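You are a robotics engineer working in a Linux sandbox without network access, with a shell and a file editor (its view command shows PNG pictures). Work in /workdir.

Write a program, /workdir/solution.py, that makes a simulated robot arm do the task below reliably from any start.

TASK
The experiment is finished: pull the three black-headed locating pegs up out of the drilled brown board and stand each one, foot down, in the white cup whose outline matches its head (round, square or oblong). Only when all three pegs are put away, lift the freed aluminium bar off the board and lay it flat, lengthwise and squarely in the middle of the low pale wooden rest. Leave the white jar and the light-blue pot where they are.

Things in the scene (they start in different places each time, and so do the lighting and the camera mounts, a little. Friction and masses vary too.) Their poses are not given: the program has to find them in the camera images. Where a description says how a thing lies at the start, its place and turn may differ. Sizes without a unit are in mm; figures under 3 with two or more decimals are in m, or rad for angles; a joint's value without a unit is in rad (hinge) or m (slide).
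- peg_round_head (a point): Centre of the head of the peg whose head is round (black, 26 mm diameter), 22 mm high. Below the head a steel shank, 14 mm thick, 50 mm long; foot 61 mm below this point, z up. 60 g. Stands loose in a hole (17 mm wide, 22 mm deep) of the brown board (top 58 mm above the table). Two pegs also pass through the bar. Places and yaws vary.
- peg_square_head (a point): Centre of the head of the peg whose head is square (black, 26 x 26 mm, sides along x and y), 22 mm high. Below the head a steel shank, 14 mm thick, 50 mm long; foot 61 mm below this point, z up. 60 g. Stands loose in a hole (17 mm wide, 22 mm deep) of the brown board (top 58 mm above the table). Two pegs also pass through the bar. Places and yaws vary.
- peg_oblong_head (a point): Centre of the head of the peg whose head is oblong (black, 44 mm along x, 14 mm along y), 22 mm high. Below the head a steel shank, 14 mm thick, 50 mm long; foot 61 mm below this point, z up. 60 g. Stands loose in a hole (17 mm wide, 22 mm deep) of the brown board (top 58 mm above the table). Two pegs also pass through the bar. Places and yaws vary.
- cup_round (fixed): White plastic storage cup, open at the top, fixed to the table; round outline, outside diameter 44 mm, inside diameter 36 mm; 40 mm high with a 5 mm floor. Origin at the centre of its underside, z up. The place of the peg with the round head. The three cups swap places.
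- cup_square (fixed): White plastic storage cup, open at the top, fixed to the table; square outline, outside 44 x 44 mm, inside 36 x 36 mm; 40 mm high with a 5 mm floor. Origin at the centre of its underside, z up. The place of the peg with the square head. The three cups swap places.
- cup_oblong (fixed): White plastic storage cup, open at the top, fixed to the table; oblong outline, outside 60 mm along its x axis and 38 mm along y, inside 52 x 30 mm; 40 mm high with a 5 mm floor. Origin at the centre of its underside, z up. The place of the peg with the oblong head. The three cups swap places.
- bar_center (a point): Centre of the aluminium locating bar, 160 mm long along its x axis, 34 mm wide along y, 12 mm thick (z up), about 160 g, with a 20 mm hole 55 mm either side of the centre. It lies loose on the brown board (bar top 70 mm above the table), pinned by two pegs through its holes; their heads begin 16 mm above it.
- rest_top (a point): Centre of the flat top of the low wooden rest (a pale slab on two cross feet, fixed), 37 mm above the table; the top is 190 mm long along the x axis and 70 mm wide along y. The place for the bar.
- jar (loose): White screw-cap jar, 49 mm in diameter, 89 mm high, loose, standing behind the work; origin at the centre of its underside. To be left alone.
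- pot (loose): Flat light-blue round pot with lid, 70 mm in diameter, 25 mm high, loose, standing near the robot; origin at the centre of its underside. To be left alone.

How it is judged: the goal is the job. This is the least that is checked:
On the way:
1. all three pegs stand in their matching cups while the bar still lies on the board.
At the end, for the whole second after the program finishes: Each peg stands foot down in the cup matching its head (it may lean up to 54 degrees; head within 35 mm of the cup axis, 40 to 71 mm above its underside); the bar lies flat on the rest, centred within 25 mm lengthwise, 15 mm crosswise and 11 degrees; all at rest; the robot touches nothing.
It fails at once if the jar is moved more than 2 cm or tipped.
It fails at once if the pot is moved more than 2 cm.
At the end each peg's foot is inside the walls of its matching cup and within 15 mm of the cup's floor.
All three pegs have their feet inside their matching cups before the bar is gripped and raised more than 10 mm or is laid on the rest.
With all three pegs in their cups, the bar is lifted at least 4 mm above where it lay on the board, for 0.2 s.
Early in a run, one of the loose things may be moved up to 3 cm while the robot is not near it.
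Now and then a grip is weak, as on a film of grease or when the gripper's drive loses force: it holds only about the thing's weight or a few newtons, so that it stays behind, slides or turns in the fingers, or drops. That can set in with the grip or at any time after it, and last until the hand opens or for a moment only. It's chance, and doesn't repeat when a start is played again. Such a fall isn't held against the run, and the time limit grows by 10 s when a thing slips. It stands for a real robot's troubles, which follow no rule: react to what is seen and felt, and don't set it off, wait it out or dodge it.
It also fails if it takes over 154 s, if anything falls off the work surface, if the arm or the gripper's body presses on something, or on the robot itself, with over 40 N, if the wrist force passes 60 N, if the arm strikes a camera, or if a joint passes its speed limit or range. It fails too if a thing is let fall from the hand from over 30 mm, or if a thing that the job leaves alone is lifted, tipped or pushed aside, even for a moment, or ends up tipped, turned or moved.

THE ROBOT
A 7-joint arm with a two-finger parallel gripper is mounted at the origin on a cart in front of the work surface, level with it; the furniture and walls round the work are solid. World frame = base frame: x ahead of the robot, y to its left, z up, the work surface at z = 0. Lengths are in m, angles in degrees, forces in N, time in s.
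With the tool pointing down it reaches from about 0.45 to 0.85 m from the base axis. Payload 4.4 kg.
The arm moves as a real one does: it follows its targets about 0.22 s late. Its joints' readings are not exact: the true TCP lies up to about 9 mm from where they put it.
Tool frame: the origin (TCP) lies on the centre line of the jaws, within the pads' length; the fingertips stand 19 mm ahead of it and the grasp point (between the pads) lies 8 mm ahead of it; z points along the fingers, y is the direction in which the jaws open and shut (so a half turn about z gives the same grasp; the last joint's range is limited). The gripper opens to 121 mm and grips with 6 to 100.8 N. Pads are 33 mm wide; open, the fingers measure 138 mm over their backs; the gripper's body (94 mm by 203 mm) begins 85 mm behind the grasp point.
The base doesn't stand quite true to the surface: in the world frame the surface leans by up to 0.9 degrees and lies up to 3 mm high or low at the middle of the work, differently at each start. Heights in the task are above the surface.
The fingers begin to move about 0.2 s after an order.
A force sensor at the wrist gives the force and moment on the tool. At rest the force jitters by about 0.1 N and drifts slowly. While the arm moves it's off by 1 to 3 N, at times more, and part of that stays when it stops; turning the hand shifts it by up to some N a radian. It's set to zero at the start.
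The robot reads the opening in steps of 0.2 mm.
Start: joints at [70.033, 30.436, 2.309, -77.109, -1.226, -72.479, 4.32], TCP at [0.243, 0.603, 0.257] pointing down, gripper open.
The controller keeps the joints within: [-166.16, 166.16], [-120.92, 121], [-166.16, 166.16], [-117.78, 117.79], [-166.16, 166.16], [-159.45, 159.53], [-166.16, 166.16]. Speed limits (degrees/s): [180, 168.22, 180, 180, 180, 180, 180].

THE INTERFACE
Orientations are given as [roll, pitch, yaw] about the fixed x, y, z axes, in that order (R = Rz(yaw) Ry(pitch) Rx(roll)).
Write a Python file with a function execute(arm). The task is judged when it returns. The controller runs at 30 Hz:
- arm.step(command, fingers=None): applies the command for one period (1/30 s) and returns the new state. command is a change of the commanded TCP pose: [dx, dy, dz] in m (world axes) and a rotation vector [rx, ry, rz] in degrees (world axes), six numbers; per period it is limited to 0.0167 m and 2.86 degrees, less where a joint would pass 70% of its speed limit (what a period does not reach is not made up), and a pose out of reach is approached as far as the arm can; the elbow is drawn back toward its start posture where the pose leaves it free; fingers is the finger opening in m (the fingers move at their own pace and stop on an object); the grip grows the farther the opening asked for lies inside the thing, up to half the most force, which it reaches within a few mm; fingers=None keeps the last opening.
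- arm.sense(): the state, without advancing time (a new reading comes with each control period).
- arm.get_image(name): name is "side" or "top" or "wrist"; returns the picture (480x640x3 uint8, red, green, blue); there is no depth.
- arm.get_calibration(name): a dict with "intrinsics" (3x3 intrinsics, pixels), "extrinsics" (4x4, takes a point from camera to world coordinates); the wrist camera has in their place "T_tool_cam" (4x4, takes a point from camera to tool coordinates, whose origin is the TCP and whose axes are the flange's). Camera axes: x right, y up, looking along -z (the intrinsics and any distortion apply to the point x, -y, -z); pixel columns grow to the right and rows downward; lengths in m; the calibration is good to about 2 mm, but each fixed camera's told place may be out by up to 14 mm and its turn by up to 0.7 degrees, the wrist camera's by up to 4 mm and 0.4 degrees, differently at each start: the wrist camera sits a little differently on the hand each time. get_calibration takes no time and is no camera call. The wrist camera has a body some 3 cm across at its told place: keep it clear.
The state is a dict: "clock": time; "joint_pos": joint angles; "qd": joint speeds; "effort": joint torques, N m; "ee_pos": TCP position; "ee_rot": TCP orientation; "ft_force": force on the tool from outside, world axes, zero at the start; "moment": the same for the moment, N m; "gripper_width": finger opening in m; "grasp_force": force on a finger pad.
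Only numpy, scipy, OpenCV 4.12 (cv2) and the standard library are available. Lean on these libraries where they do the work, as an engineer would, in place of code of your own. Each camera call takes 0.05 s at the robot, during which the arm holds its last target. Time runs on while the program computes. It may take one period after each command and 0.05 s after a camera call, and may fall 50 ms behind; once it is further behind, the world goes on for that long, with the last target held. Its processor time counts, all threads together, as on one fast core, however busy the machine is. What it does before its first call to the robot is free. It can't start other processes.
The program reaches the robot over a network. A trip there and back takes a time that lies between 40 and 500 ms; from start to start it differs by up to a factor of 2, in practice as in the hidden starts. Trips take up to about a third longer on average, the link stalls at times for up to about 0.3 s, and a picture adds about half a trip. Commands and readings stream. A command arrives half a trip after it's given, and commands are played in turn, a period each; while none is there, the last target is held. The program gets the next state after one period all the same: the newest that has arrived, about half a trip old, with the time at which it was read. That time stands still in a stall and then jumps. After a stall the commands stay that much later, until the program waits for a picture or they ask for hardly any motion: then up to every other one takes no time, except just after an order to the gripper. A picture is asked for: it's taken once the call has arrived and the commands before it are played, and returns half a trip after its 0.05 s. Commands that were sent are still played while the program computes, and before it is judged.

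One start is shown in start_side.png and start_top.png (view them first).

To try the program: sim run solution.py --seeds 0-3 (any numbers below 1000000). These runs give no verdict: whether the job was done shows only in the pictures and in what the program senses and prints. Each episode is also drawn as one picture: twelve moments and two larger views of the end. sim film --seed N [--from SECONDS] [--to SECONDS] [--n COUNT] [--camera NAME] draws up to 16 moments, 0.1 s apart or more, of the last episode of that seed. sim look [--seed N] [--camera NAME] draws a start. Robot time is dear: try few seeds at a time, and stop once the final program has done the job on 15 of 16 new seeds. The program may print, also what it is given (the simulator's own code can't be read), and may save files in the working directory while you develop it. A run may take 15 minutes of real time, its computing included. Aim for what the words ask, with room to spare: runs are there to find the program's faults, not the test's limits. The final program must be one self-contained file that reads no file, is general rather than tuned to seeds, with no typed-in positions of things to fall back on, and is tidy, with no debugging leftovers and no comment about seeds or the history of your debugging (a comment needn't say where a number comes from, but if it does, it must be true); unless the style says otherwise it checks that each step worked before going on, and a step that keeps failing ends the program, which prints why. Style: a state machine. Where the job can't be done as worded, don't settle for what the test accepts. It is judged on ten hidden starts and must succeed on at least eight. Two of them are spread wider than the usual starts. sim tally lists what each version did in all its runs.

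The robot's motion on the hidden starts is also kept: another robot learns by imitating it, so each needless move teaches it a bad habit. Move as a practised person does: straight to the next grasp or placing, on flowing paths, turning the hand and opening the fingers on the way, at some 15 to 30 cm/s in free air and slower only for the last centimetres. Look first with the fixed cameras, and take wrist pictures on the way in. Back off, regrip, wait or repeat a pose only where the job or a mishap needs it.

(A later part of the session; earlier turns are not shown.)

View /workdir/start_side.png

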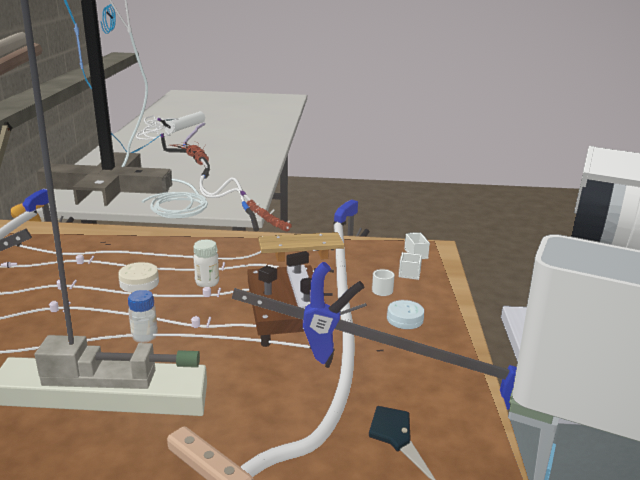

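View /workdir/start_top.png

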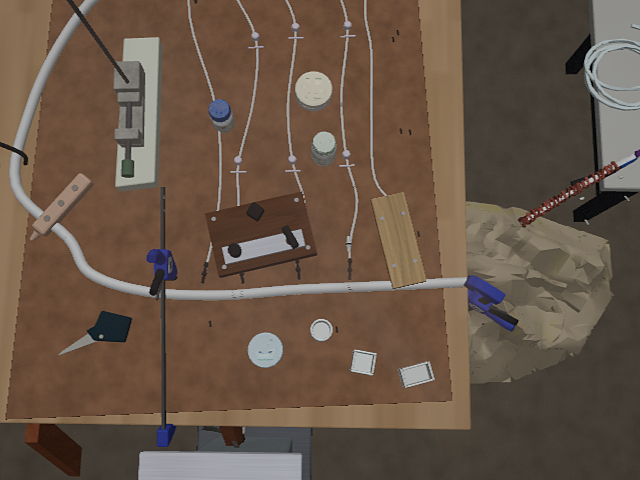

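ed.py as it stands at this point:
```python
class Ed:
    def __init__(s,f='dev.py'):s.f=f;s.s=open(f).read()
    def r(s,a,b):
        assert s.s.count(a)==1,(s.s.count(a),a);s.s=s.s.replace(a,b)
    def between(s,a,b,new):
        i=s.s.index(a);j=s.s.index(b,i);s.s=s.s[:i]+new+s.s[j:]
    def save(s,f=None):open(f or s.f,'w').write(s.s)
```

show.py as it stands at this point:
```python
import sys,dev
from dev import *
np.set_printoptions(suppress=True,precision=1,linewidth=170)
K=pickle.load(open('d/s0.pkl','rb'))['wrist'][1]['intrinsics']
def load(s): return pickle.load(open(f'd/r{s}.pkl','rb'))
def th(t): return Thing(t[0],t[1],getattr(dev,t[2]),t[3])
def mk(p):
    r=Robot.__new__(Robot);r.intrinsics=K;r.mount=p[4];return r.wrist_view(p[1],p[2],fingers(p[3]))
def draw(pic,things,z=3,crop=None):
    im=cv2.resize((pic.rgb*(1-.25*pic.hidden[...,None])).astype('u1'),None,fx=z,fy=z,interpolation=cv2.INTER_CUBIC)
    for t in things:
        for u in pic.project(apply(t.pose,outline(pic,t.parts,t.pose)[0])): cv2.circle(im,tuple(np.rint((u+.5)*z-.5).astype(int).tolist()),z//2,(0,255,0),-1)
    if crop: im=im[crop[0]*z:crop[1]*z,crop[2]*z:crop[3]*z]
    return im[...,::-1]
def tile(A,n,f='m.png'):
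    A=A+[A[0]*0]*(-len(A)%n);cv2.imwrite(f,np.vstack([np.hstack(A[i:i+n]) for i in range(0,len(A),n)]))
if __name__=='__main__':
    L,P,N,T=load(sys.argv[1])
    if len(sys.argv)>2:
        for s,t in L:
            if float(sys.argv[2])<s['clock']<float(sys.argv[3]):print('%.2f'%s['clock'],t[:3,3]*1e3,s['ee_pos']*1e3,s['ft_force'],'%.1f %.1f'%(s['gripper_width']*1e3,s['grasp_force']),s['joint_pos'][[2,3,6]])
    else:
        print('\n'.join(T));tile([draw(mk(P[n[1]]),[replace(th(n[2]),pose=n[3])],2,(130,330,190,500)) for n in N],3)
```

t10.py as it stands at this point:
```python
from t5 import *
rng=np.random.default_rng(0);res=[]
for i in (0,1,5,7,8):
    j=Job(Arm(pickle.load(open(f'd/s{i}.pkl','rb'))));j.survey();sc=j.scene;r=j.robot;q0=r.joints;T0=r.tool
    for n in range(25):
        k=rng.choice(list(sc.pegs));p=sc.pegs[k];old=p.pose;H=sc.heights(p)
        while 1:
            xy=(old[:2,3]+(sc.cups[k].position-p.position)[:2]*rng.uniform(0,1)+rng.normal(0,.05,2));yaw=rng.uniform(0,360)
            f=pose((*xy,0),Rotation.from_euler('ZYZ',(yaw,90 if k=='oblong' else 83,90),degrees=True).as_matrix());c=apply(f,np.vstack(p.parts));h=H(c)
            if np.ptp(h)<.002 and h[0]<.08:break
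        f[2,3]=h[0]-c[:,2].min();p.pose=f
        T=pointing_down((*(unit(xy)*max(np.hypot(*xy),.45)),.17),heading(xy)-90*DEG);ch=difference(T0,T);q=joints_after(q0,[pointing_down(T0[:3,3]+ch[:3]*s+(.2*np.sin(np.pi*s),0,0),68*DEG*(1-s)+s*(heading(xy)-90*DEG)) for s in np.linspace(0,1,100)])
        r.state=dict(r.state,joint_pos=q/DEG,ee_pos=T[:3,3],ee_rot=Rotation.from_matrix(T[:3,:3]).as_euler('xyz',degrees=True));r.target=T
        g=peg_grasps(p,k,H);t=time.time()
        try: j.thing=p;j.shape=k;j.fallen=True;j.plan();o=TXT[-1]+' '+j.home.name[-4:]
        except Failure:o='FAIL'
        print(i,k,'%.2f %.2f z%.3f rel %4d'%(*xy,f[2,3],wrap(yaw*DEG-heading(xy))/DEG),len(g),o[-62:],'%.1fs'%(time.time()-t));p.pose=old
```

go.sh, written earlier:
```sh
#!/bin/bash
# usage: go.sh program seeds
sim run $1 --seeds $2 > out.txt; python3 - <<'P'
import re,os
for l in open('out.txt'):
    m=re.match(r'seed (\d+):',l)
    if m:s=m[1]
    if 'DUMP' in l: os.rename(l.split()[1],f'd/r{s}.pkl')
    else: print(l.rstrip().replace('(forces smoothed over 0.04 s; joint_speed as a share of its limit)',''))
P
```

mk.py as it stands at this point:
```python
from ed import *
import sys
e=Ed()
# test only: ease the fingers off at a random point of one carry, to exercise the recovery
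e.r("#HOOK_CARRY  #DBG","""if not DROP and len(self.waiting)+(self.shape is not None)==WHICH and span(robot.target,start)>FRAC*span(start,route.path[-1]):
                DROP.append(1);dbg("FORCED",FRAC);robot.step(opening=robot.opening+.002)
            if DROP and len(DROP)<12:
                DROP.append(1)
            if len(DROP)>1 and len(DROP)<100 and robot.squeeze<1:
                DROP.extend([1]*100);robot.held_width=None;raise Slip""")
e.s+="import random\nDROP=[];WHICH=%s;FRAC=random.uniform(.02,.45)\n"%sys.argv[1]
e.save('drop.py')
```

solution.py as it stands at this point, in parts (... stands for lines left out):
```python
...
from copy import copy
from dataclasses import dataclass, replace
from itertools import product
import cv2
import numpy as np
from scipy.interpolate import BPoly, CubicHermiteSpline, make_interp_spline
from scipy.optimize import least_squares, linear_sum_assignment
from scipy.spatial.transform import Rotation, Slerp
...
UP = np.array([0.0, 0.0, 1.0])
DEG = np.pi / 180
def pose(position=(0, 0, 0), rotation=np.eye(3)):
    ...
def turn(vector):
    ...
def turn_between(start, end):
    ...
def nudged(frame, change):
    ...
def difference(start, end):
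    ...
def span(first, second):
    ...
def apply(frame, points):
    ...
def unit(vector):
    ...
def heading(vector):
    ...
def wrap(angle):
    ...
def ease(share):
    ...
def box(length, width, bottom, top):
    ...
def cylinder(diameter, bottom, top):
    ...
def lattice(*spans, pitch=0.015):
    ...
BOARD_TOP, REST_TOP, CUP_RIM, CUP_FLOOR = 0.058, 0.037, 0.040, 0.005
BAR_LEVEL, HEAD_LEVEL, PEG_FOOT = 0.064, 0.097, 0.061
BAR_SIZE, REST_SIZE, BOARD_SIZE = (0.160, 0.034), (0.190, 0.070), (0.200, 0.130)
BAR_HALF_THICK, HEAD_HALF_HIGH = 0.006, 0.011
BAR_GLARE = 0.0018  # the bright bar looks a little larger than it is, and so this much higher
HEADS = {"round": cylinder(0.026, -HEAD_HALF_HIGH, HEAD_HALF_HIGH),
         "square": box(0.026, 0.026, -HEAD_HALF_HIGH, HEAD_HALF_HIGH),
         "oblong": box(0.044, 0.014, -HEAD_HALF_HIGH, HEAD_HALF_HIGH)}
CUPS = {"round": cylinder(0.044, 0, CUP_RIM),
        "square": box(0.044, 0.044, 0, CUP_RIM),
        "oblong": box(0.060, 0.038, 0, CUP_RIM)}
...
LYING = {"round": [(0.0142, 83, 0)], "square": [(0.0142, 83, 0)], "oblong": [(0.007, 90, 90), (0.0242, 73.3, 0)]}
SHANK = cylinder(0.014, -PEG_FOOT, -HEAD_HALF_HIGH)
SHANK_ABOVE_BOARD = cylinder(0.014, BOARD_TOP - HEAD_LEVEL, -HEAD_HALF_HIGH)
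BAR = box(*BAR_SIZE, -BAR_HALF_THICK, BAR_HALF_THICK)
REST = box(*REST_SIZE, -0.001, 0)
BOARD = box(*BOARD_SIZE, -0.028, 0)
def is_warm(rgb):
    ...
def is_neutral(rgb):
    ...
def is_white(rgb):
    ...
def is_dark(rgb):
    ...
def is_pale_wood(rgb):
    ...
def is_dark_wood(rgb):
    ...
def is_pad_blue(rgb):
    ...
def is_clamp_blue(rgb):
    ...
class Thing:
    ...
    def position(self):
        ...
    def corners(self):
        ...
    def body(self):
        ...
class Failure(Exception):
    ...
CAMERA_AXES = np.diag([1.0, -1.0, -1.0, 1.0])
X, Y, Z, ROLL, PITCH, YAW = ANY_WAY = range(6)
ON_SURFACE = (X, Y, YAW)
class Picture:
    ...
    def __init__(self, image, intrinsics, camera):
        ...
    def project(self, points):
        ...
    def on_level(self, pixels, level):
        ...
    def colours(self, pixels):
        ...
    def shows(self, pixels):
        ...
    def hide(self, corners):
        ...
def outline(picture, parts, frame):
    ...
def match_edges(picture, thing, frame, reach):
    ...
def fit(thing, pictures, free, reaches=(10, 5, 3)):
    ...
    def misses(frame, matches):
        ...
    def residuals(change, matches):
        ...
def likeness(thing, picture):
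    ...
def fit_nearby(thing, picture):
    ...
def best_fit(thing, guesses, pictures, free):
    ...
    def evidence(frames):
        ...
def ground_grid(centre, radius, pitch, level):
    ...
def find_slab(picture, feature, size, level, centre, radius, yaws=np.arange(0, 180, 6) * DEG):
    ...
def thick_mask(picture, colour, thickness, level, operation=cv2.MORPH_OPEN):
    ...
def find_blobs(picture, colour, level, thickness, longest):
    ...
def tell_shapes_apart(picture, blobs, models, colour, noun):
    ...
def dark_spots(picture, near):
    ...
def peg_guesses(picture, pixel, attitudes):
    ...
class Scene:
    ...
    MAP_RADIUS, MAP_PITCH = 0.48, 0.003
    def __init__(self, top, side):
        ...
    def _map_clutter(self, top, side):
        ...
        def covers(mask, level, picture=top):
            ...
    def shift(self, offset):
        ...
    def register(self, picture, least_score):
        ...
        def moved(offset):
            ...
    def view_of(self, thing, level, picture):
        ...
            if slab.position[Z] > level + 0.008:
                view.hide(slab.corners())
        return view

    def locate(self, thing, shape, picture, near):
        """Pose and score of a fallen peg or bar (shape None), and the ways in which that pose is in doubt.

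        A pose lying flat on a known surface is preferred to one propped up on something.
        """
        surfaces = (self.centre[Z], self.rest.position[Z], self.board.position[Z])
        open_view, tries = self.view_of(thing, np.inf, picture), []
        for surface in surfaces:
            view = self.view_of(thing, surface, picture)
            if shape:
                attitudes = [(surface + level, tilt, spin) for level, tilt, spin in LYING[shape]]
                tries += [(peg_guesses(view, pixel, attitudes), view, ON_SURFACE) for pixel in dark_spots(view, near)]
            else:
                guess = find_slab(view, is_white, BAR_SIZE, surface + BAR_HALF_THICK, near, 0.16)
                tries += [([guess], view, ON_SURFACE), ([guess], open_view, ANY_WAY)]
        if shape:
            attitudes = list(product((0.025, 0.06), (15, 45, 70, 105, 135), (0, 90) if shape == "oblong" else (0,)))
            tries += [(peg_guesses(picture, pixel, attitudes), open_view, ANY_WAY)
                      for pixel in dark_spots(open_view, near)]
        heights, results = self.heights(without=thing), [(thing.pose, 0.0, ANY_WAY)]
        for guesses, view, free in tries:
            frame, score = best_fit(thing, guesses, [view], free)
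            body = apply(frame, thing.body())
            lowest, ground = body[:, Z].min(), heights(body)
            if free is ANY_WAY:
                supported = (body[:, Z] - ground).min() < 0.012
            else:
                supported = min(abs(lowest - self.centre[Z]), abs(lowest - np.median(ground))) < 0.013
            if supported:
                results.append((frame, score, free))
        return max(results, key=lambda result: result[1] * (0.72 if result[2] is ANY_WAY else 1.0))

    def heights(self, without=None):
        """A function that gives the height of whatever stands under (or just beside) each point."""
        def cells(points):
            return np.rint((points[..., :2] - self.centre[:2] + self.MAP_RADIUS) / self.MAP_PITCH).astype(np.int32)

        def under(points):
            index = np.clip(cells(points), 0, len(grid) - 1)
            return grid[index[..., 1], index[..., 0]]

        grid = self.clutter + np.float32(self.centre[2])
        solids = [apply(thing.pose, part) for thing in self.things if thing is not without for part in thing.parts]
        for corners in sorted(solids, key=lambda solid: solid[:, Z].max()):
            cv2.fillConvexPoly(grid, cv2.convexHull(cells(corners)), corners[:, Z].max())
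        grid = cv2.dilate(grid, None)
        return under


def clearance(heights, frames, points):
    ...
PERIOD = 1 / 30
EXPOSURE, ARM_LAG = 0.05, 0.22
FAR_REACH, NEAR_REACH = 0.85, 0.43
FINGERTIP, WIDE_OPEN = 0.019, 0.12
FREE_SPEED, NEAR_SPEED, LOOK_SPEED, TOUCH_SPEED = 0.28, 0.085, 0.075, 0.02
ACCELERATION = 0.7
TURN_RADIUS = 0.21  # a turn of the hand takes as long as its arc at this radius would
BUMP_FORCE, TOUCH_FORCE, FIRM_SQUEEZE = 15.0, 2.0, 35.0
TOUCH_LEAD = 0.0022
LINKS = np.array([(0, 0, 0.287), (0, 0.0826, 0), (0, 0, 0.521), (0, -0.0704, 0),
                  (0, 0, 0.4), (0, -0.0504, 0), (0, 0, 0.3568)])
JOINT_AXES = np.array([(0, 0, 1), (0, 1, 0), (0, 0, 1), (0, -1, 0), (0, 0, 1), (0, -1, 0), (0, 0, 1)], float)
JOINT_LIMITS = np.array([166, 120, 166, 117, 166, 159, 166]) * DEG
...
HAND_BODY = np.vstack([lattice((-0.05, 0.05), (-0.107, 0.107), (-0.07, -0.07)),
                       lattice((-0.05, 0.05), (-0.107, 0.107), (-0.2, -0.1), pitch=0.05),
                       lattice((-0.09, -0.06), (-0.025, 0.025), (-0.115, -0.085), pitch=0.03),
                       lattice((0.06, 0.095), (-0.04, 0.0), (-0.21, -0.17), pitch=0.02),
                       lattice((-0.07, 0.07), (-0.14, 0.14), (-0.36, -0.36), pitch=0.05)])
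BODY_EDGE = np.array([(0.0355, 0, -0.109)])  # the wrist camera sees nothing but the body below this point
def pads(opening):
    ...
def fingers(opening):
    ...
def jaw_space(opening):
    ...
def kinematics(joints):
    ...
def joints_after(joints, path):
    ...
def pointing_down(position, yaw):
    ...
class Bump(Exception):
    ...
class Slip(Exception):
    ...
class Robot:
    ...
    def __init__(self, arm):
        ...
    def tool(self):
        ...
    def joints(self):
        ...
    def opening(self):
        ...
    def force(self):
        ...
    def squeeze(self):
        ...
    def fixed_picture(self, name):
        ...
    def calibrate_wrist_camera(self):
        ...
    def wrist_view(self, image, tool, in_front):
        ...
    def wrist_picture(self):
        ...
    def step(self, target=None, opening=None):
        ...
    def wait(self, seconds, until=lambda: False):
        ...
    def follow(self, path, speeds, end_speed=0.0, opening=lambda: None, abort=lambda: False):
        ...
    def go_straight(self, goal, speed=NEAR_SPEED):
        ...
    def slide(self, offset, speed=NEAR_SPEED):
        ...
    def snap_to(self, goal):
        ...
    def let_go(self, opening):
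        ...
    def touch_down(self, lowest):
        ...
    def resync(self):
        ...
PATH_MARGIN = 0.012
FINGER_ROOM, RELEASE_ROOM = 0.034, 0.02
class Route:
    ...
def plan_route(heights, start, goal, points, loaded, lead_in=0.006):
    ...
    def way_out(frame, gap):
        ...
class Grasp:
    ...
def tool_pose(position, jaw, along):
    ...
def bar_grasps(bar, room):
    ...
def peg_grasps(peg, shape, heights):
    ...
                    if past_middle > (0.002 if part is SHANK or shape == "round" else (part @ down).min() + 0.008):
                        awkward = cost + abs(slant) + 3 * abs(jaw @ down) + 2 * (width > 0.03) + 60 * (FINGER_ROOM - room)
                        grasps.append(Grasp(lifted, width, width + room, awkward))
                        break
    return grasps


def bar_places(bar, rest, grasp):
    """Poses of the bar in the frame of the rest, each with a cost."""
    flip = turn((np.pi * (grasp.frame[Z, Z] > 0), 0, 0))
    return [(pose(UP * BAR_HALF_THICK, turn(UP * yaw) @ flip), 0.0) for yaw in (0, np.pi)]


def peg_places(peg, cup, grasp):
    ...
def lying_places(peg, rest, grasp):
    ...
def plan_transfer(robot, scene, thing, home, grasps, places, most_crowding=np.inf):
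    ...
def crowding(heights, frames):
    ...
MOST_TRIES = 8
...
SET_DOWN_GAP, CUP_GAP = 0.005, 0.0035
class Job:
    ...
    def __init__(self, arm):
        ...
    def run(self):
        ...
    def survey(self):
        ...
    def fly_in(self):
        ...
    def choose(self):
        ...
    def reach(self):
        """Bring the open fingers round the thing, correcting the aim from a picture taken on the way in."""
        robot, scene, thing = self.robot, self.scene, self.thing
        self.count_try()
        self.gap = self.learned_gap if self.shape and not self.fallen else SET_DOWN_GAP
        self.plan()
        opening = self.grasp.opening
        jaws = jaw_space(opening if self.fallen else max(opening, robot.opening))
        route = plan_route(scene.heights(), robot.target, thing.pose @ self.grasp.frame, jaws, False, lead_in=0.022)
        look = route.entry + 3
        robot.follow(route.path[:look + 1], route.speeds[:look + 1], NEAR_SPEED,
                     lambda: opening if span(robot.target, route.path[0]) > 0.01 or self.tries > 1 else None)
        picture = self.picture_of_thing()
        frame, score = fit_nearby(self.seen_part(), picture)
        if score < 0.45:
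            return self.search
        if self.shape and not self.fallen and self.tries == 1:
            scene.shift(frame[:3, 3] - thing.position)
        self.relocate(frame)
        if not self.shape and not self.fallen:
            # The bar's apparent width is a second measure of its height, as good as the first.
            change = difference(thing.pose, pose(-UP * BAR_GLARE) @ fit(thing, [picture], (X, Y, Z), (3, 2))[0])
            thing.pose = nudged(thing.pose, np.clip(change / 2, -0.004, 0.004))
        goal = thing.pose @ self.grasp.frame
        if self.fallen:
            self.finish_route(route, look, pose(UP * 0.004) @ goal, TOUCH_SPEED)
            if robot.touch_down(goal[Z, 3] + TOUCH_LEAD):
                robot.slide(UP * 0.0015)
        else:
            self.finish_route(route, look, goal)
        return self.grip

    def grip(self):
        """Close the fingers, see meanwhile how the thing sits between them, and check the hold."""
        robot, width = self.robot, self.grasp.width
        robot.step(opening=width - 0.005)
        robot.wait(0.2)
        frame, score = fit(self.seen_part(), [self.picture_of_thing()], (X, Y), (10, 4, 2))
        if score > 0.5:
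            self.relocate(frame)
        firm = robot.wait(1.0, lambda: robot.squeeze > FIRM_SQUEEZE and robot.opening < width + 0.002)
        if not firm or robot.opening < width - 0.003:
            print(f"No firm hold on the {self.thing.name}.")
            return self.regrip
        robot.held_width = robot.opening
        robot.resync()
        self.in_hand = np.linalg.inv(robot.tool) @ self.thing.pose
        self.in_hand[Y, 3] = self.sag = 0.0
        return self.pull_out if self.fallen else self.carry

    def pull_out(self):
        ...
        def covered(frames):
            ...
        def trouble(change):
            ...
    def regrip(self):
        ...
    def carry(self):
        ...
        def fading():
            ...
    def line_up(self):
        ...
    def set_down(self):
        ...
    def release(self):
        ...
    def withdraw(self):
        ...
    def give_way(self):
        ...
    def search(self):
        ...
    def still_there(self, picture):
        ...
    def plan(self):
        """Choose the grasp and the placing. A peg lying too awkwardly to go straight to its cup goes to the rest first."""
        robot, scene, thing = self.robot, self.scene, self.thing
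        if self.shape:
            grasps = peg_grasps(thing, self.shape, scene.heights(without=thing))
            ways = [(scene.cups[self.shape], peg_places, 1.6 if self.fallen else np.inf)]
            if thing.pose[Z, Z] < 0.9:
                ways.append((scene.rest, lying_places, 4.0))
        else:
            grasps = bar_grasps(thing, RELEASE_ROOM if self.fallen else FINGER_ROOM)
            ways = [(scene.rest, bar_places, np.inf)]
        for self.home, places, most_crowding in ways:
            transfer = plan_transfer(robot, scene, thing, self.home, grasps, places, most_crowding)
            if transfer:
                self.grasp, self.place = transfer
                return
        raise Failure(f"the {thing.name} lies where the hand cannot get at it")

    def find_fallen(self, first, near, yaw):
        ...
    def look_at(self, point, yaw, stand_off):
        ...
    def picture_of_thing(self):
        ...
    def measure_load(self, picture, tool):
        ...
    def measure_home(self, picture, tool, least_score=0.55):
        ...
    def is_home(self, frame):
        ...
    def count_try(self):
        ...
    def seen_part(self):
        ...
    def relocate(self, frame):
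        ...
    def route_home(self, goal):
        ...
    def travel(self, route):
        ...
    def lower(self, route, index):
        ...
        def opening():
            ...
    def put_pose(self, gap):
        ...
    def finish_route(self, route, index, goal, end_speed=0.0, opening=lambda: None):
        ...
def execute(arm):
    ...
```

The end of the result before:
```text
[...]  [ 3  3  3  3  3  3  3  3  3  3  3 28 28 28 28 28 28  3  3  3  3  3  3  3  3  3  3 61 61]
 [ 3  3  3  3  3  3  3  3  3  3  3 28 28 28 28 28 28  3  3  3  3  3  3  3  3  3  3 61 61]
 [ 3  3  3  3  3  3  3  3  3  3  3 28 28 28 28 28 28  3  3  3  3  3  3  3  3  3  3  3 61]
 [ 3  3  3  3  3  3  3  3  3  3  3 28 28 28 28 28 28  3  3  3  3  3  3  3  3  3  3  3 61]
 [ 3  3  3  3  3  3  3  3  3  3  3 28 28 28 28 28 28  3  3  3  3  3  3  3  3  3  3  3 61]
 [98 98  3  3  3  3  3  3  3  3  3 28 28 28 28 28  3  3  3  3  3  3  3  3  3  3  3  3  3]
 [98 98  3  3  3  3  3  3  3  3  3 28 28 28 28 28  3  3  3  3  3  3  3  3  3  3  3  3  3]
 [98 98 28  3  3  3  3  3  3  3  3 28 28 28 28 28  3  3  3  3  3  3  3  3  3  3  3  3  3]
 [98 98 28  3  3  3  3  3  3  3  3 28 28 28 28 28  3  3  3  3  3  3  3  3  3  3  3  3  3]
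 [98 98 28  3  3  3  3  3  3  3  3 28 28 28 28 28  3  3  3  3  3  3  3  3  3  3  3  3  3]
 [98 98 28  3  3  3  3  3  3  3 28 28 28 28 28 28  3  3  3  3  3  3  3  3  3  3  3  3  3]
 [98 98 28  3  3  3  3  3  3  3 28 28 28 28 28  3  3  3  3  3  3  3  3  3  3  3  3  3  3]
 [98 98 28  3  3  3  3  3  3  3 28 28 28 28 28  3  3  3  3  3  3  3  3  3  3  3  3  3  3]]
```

```bash
cd /workdir && grep -c measure_rescued_peg dev.py && cat > fx.py <<'E'
from ed import *
e=Ed()
e.r("""        return max(results, key=lambda result: result[1] * (0.72 if result[2] is ANY_WAY else 1.0))
""","""
        def merit(result):
            frame, score, free = result
            lies_free = free is ON_SURFACE and heights(frame[:3, 3]) < frame[Z, 3]
            return score * (1.0 if lies_free else 0.72)

        return max(results, key=merit)
""")
e.r("A pose lying flat on a known surface is preferred to one propped up on something.","A pose lying flat and free on a known surface is preferred to one propped up on something, or under it.")
e.save()
E
python3 fx.py && python3 mk.py 2 && sed -i 's/uniform(.02,.45)/uniform(.1,.6)/' drop.py && ./go.sh drop.py 5,27,28 2>&1 | tail -40
```

```text
2
seed 5: ran (23.48 s, 2.77 s of it while the program computed)
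  peaks : {'wrist_N': 16.83, 'joint_speed': 0.34}
  printed:
    The round peg slipped out of the fingers.
    Stopped: the round peg lies where the hand cannot get at it.
seed 27: ran (23.37 s, 2.74 s of it while the program computed)
  peaks : {'wrist_N': 15.08, 'joint_speed': 0.31}
  printed:
    The oblong peg slipped out of the fingers.
    Stopped: the oblong peg lies where the hand cannot get at it.
seed 28: ran (25.17 s, 3.95 s of it while the program computed)
  peaks : {'wrist_N': 24.22, 'joint_speed': 0.34}
  printed:
    The round peg slipped out of the fingers.
    Stopped: the round peg lies where the hand cannot get at it.
seed 5 drawn, picture: /workdir/pics/film_56_5.png
seed 27 drawn, picture: /workdir/pics/film_56_27.png
seed 28 drawn, picture: /workdir/pics/film_56_28.png
3 run
```

```bash
cd /workdir && for s in 5 27 28; do python3 show.py $s | sed -n '/FORCED/,$p' | grep -v '^pic\|^sync'; echo; done; cat > t22.py <<'E'
from show import *
A=[]
for s in sys.argv[1:]:
    L,P,N,T=load(s)
    A+=[draw(mk(P[n[1]]),[replace(th(n[2]),pose=n[3])],2,(60,330,150,540)) for n in N[-2:]]
tile(A,2)
E
python3 t22.py 5 27 28
```

View /workdir/m.png

```text
FORCED 0.509
== search 16.208
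still there 0.
still there 0.
look1 [ 0.439 -0.293  0.018] [-0.245 -0.962  0.122] 0.84 3
look2 [ 0.439 -0.293  0.018] [-0.233 -0.965  0.122] 0.813
== reach 20.558

FORCED 0.344
== search 16.042
still there 0.
still there 0.
look1 [ 0.48  -0.171  0.012] [-0.804  0.595  0.   ] 0.801 3
look2 [ 0.481 -0.167  0.012] [-0.74   0.672  0.   ] 0.589
== reach 20.717

FORCED 0.317
== search 16.55
still there 0.
still there 0.
look1 [ 0.501 -0.289  0.016] [ 0.437 -0.891  0.122] 0.836 3
look2 [ 0.501 -0.286  0.016] [ 0.335 -0.934  0.122] 0.746
== reach 20.908
```

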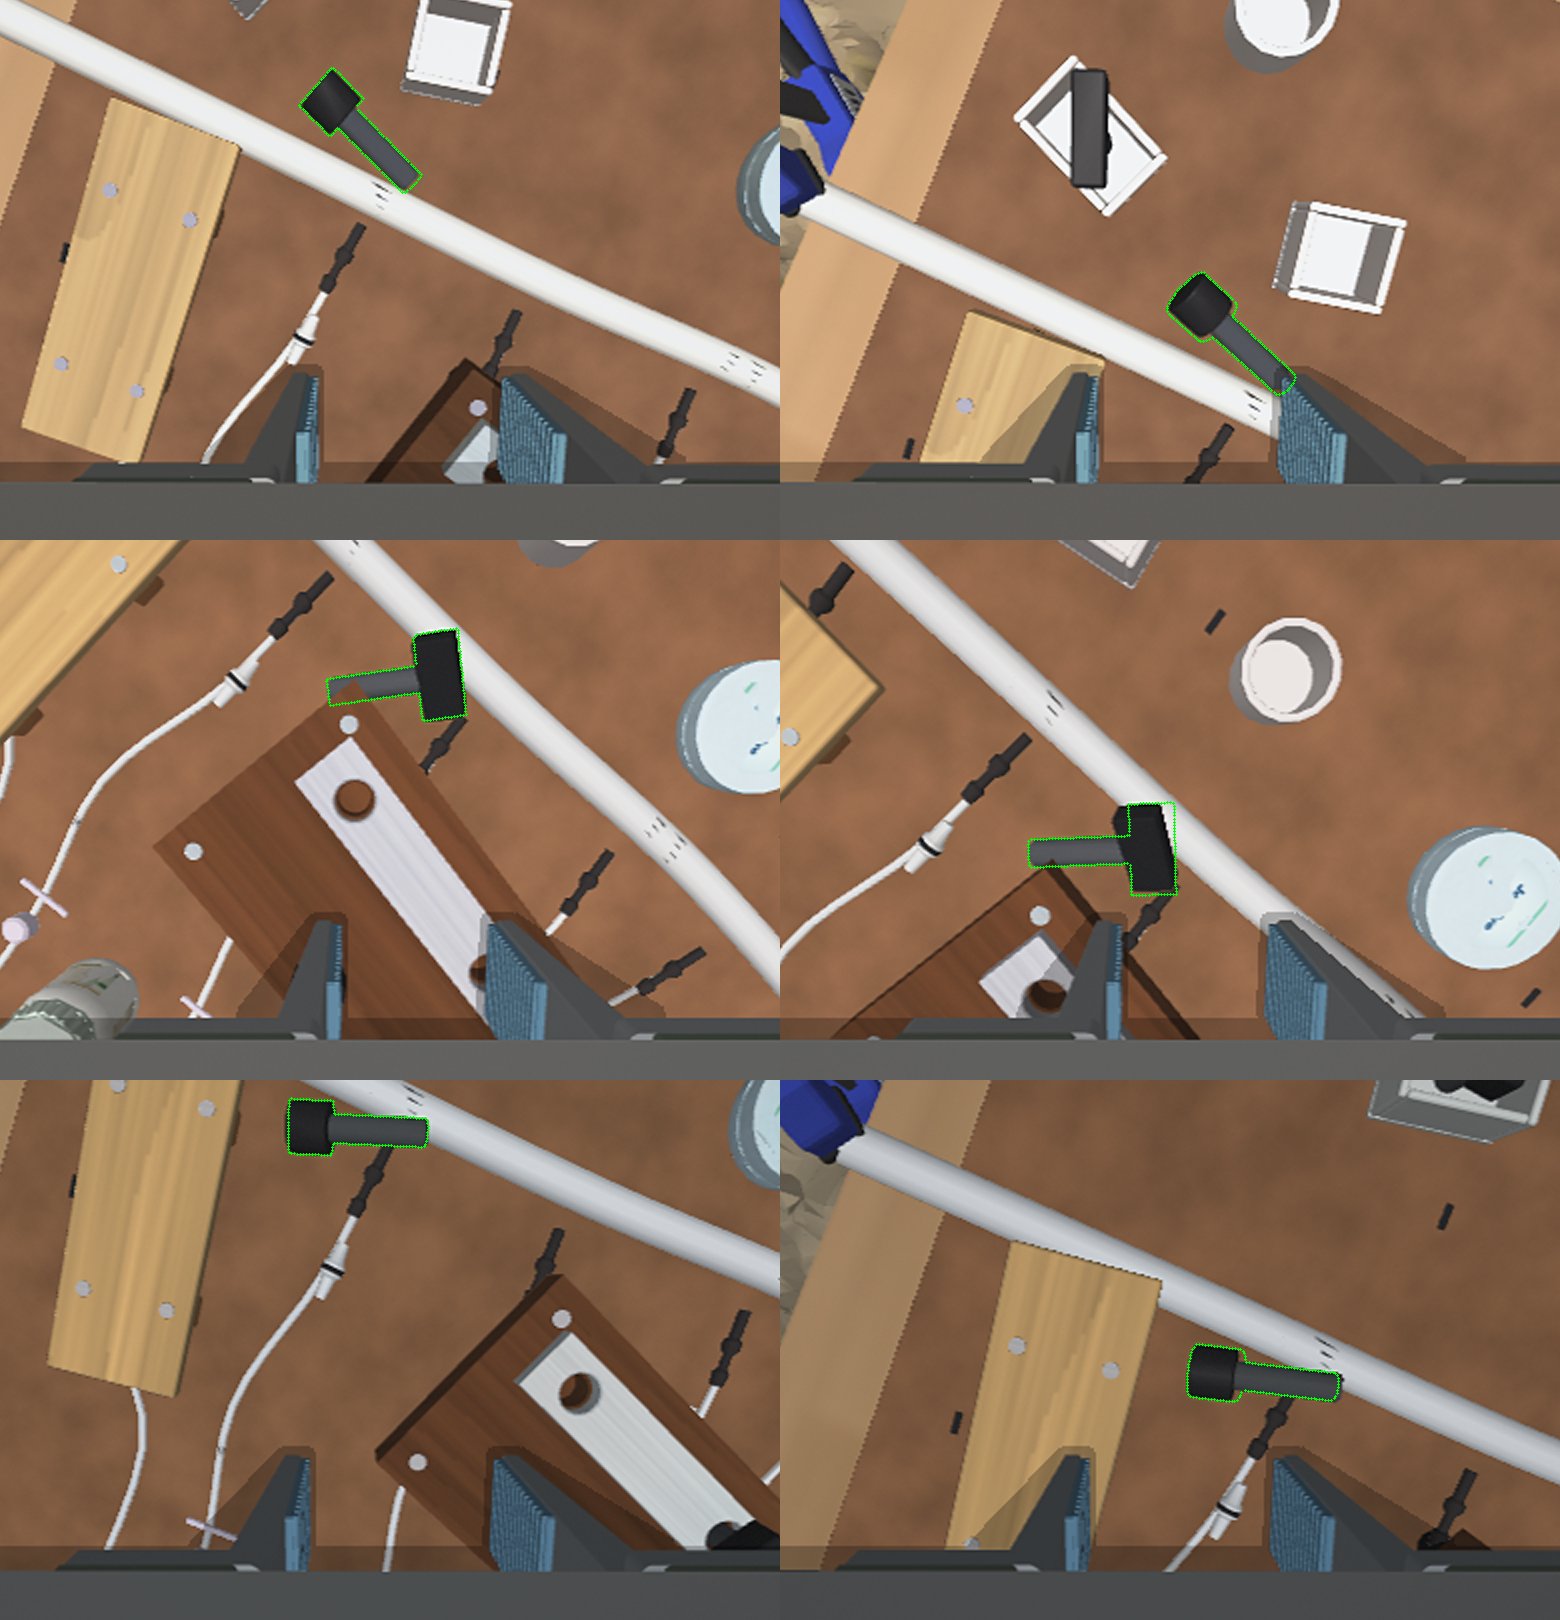

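```bash
cd /workdir && cat > fx.py <<'E'
from ed import *
e=Ed()
e.r('''    def heights(self, without=None):
        """A function that gives the height of whatever stands under (or just beside) each point."""
''','''    def heights(self, without=None, tight=False):
        """A function that gives the height of whatever stands under each point or, unless tight, just beside it."""
''')
e.r("        grid = cv2.dilate(grid, None)\n","        grid = cv2.erode(grid, None) if tight else cv2.dilate(grid, None)\n")
e.r('''def bar_places(''','''def lengthwise_grasps(peg, heights):
    """A lying peg with no room beside it is taken between the top of its head and its foot."""
    down, length = peg.pose[:3, :3].T @ -UP, PEG_FOOT + HEAD_HALF_HIGH
    if abs(down[Z]) > 0.4:
        return []
    plumb, tips = unit(down * (1, 1, 0)), np.vstack(fingers(length) + fingers(length + RELEASE_ROOM))
    grasps = []
    for side, aside in product((1, -1), (0, -0.012, 0.012)):
        frame = tool_pose(UP * (HEAD_HALF_HIGH - length / 2), side * UP, plumb) @ pose((aside, 0, 0.006 - FINGERTIP))
        lift = max(0.0, -clearance(heights, peg.pose @ frame, tips))
        if lift < 0.006:
            grasps.append(Grasp(pose(-down * lift) @ frame, length, length + RELEASE_ROOM, 5 + 100 * abs(aside)))
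    return grasps


def bar_places(''')
e.between("        robot, scene, thing = self.robot, self.scene, self.thing\n        if self.shape:\n            grasps = peg_grasps","        raise Failure(f\"the {thing.name} lies where","""        robot, scene, thing = self.robot, self.scene, self.thing
        for tight in (False, True):
            if self.shape:
                heights = scene.heights(thing, tight)
                grasps = peg_grasps(thing, self.shape, heights) + lengthwise_grasps(thing, heights)
                ways = [(scene.cups[self.shape], peg_places, 1.6 if self.fallen else np.inf)]
                if thing.pose[Z, Z] < 0.9:
                    ways.append((scene.rest, lying_places, 4.0))
            else:
                grasps = bar_grasps(thing, RELEASE_ROOM if self.fallen else FINGER_ROOM)
                ways = [(scene.rest, bar_places, np.inf)]
            for home, places, most_crowding in ways:
                transfer = plan_transfer(robot, scene, thing, home, grasps, places, most_crowding)
                if transfer:
                    self.home, (self.grasp, self.place) = home, transfer
                    return
""")
e.r("""            self.finish_route(route, look, pose(UP * 0.004) @ goal, TOUCH_SPEED)
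""","""            room = clearance(scene.heights(without=thing), goal, np.vstack(fingers(opening)))
            self.finish_route(route, look, pose(UP * np.clip(-room, 0.004, 0.02)) @ goal, TOUCH_SPEED)
""")
e.r("        self.in_hand[Y, 3] = self.sag = 0.0\n","        self.in_hand[Y, 3] = np.linalg.inv(self.grasp.frame)[Y, 3]  # the closing fingers have centred it\n        self.sag = 0.0\n")
e.save()
E
python3 fx.py && sed -n '/    def plan(self)/,/def find_fallen/p' dev.py && timeout 900 python3 t10.py > t10.txt 2>&1; wc -l t10.txt; grep -c FAIL t10.txt; grep -c ' 0.072 ' t10.txt;  python3 mk.py 2 && sed -i 's/uniform(.02,.45)/uniform(.25,.55)/' drop.py && ./go.sh drop.py 5,27,28 2>&1 | tail -40
```

```text
    def plan(self):
        """Choose the grasp and the placing. A peg that lies too awkwardly is first laid on the rest."""
        robot, scene, thing = self.robot, self.scene, self.thing
        for tight in (False, True):
            if self.shape:
                heights = scene.heights(thing, tight)
                grasps = peg_grasps(thing, self.shape, heights) + lengthwise_grasps(thing, heights)
                ways = [(scene.cups[self.shape], peg_places, 1.6 if self.fallen else np.inf)]
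                if thing.pose[Z, Z] < 0.9:
                    ways.append((scene.rest, lying_places, 4.0))
            else:
                grasps = bar_grasps(thing, RELEASE_ROOM if self.fallen else FINGER_ROOM)
                ways = [(scene.rest, bar_places, np.inf)]
            for home, places, most_crowding in ways:
                transfer = plan_transfer(robot, scene, thing, home, grasps, places, most_crowding)
                if transfer:
                    self.home, (self.grasp, self.place) = home, transfer
                    return
        raise Failure(f"the {thing.name} lies where the hand cannot get at it")

    def find_fallen(self, first, near, yaw):
125 t10.txt
4
7
seed 5: ran (68.43 s, 7.44 s of it while the program computed)
  peaks : {'wrist_N': 30.58, 'joint_speed': 0.45}
  printed:
    The grip on the round peg is fading; putting it back.
    The round peg slipped out of the fingers.
    Done: the pegs stand in their cups and the bar lies on the rest.
seed 27: ran (25.12 s, 4.28 s of it while the program computed)
  peaks : {'wrist_N': 16.23, 'joint_speed': 0.28}
  printed:
    The oblong peg slipped out of the fingers.
    Stopped: the oblong peg lies where the hand cannot get at it.
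seed 28: ran (87.56 s, 13.72 s of it while the program computed)
  peaks : {'wrist_N': 24.44, 'joint_speed': 0.68}
  printed:
    The round peg slipped out of the fingers.
    No firm hold on the round peg.
    The grip on the round peg is fading; putting it back.
    Done: the pegs stand in their cups and the bar lies on the rest.
seed 5 drawn, picture: /workdir/pics/film_59_5.png
seed 27 drawn, picture: /workdir/pics/film_59_27.png
seed 28 drawn, picture: /workdir/pics/film_59_28.png
3 run
```

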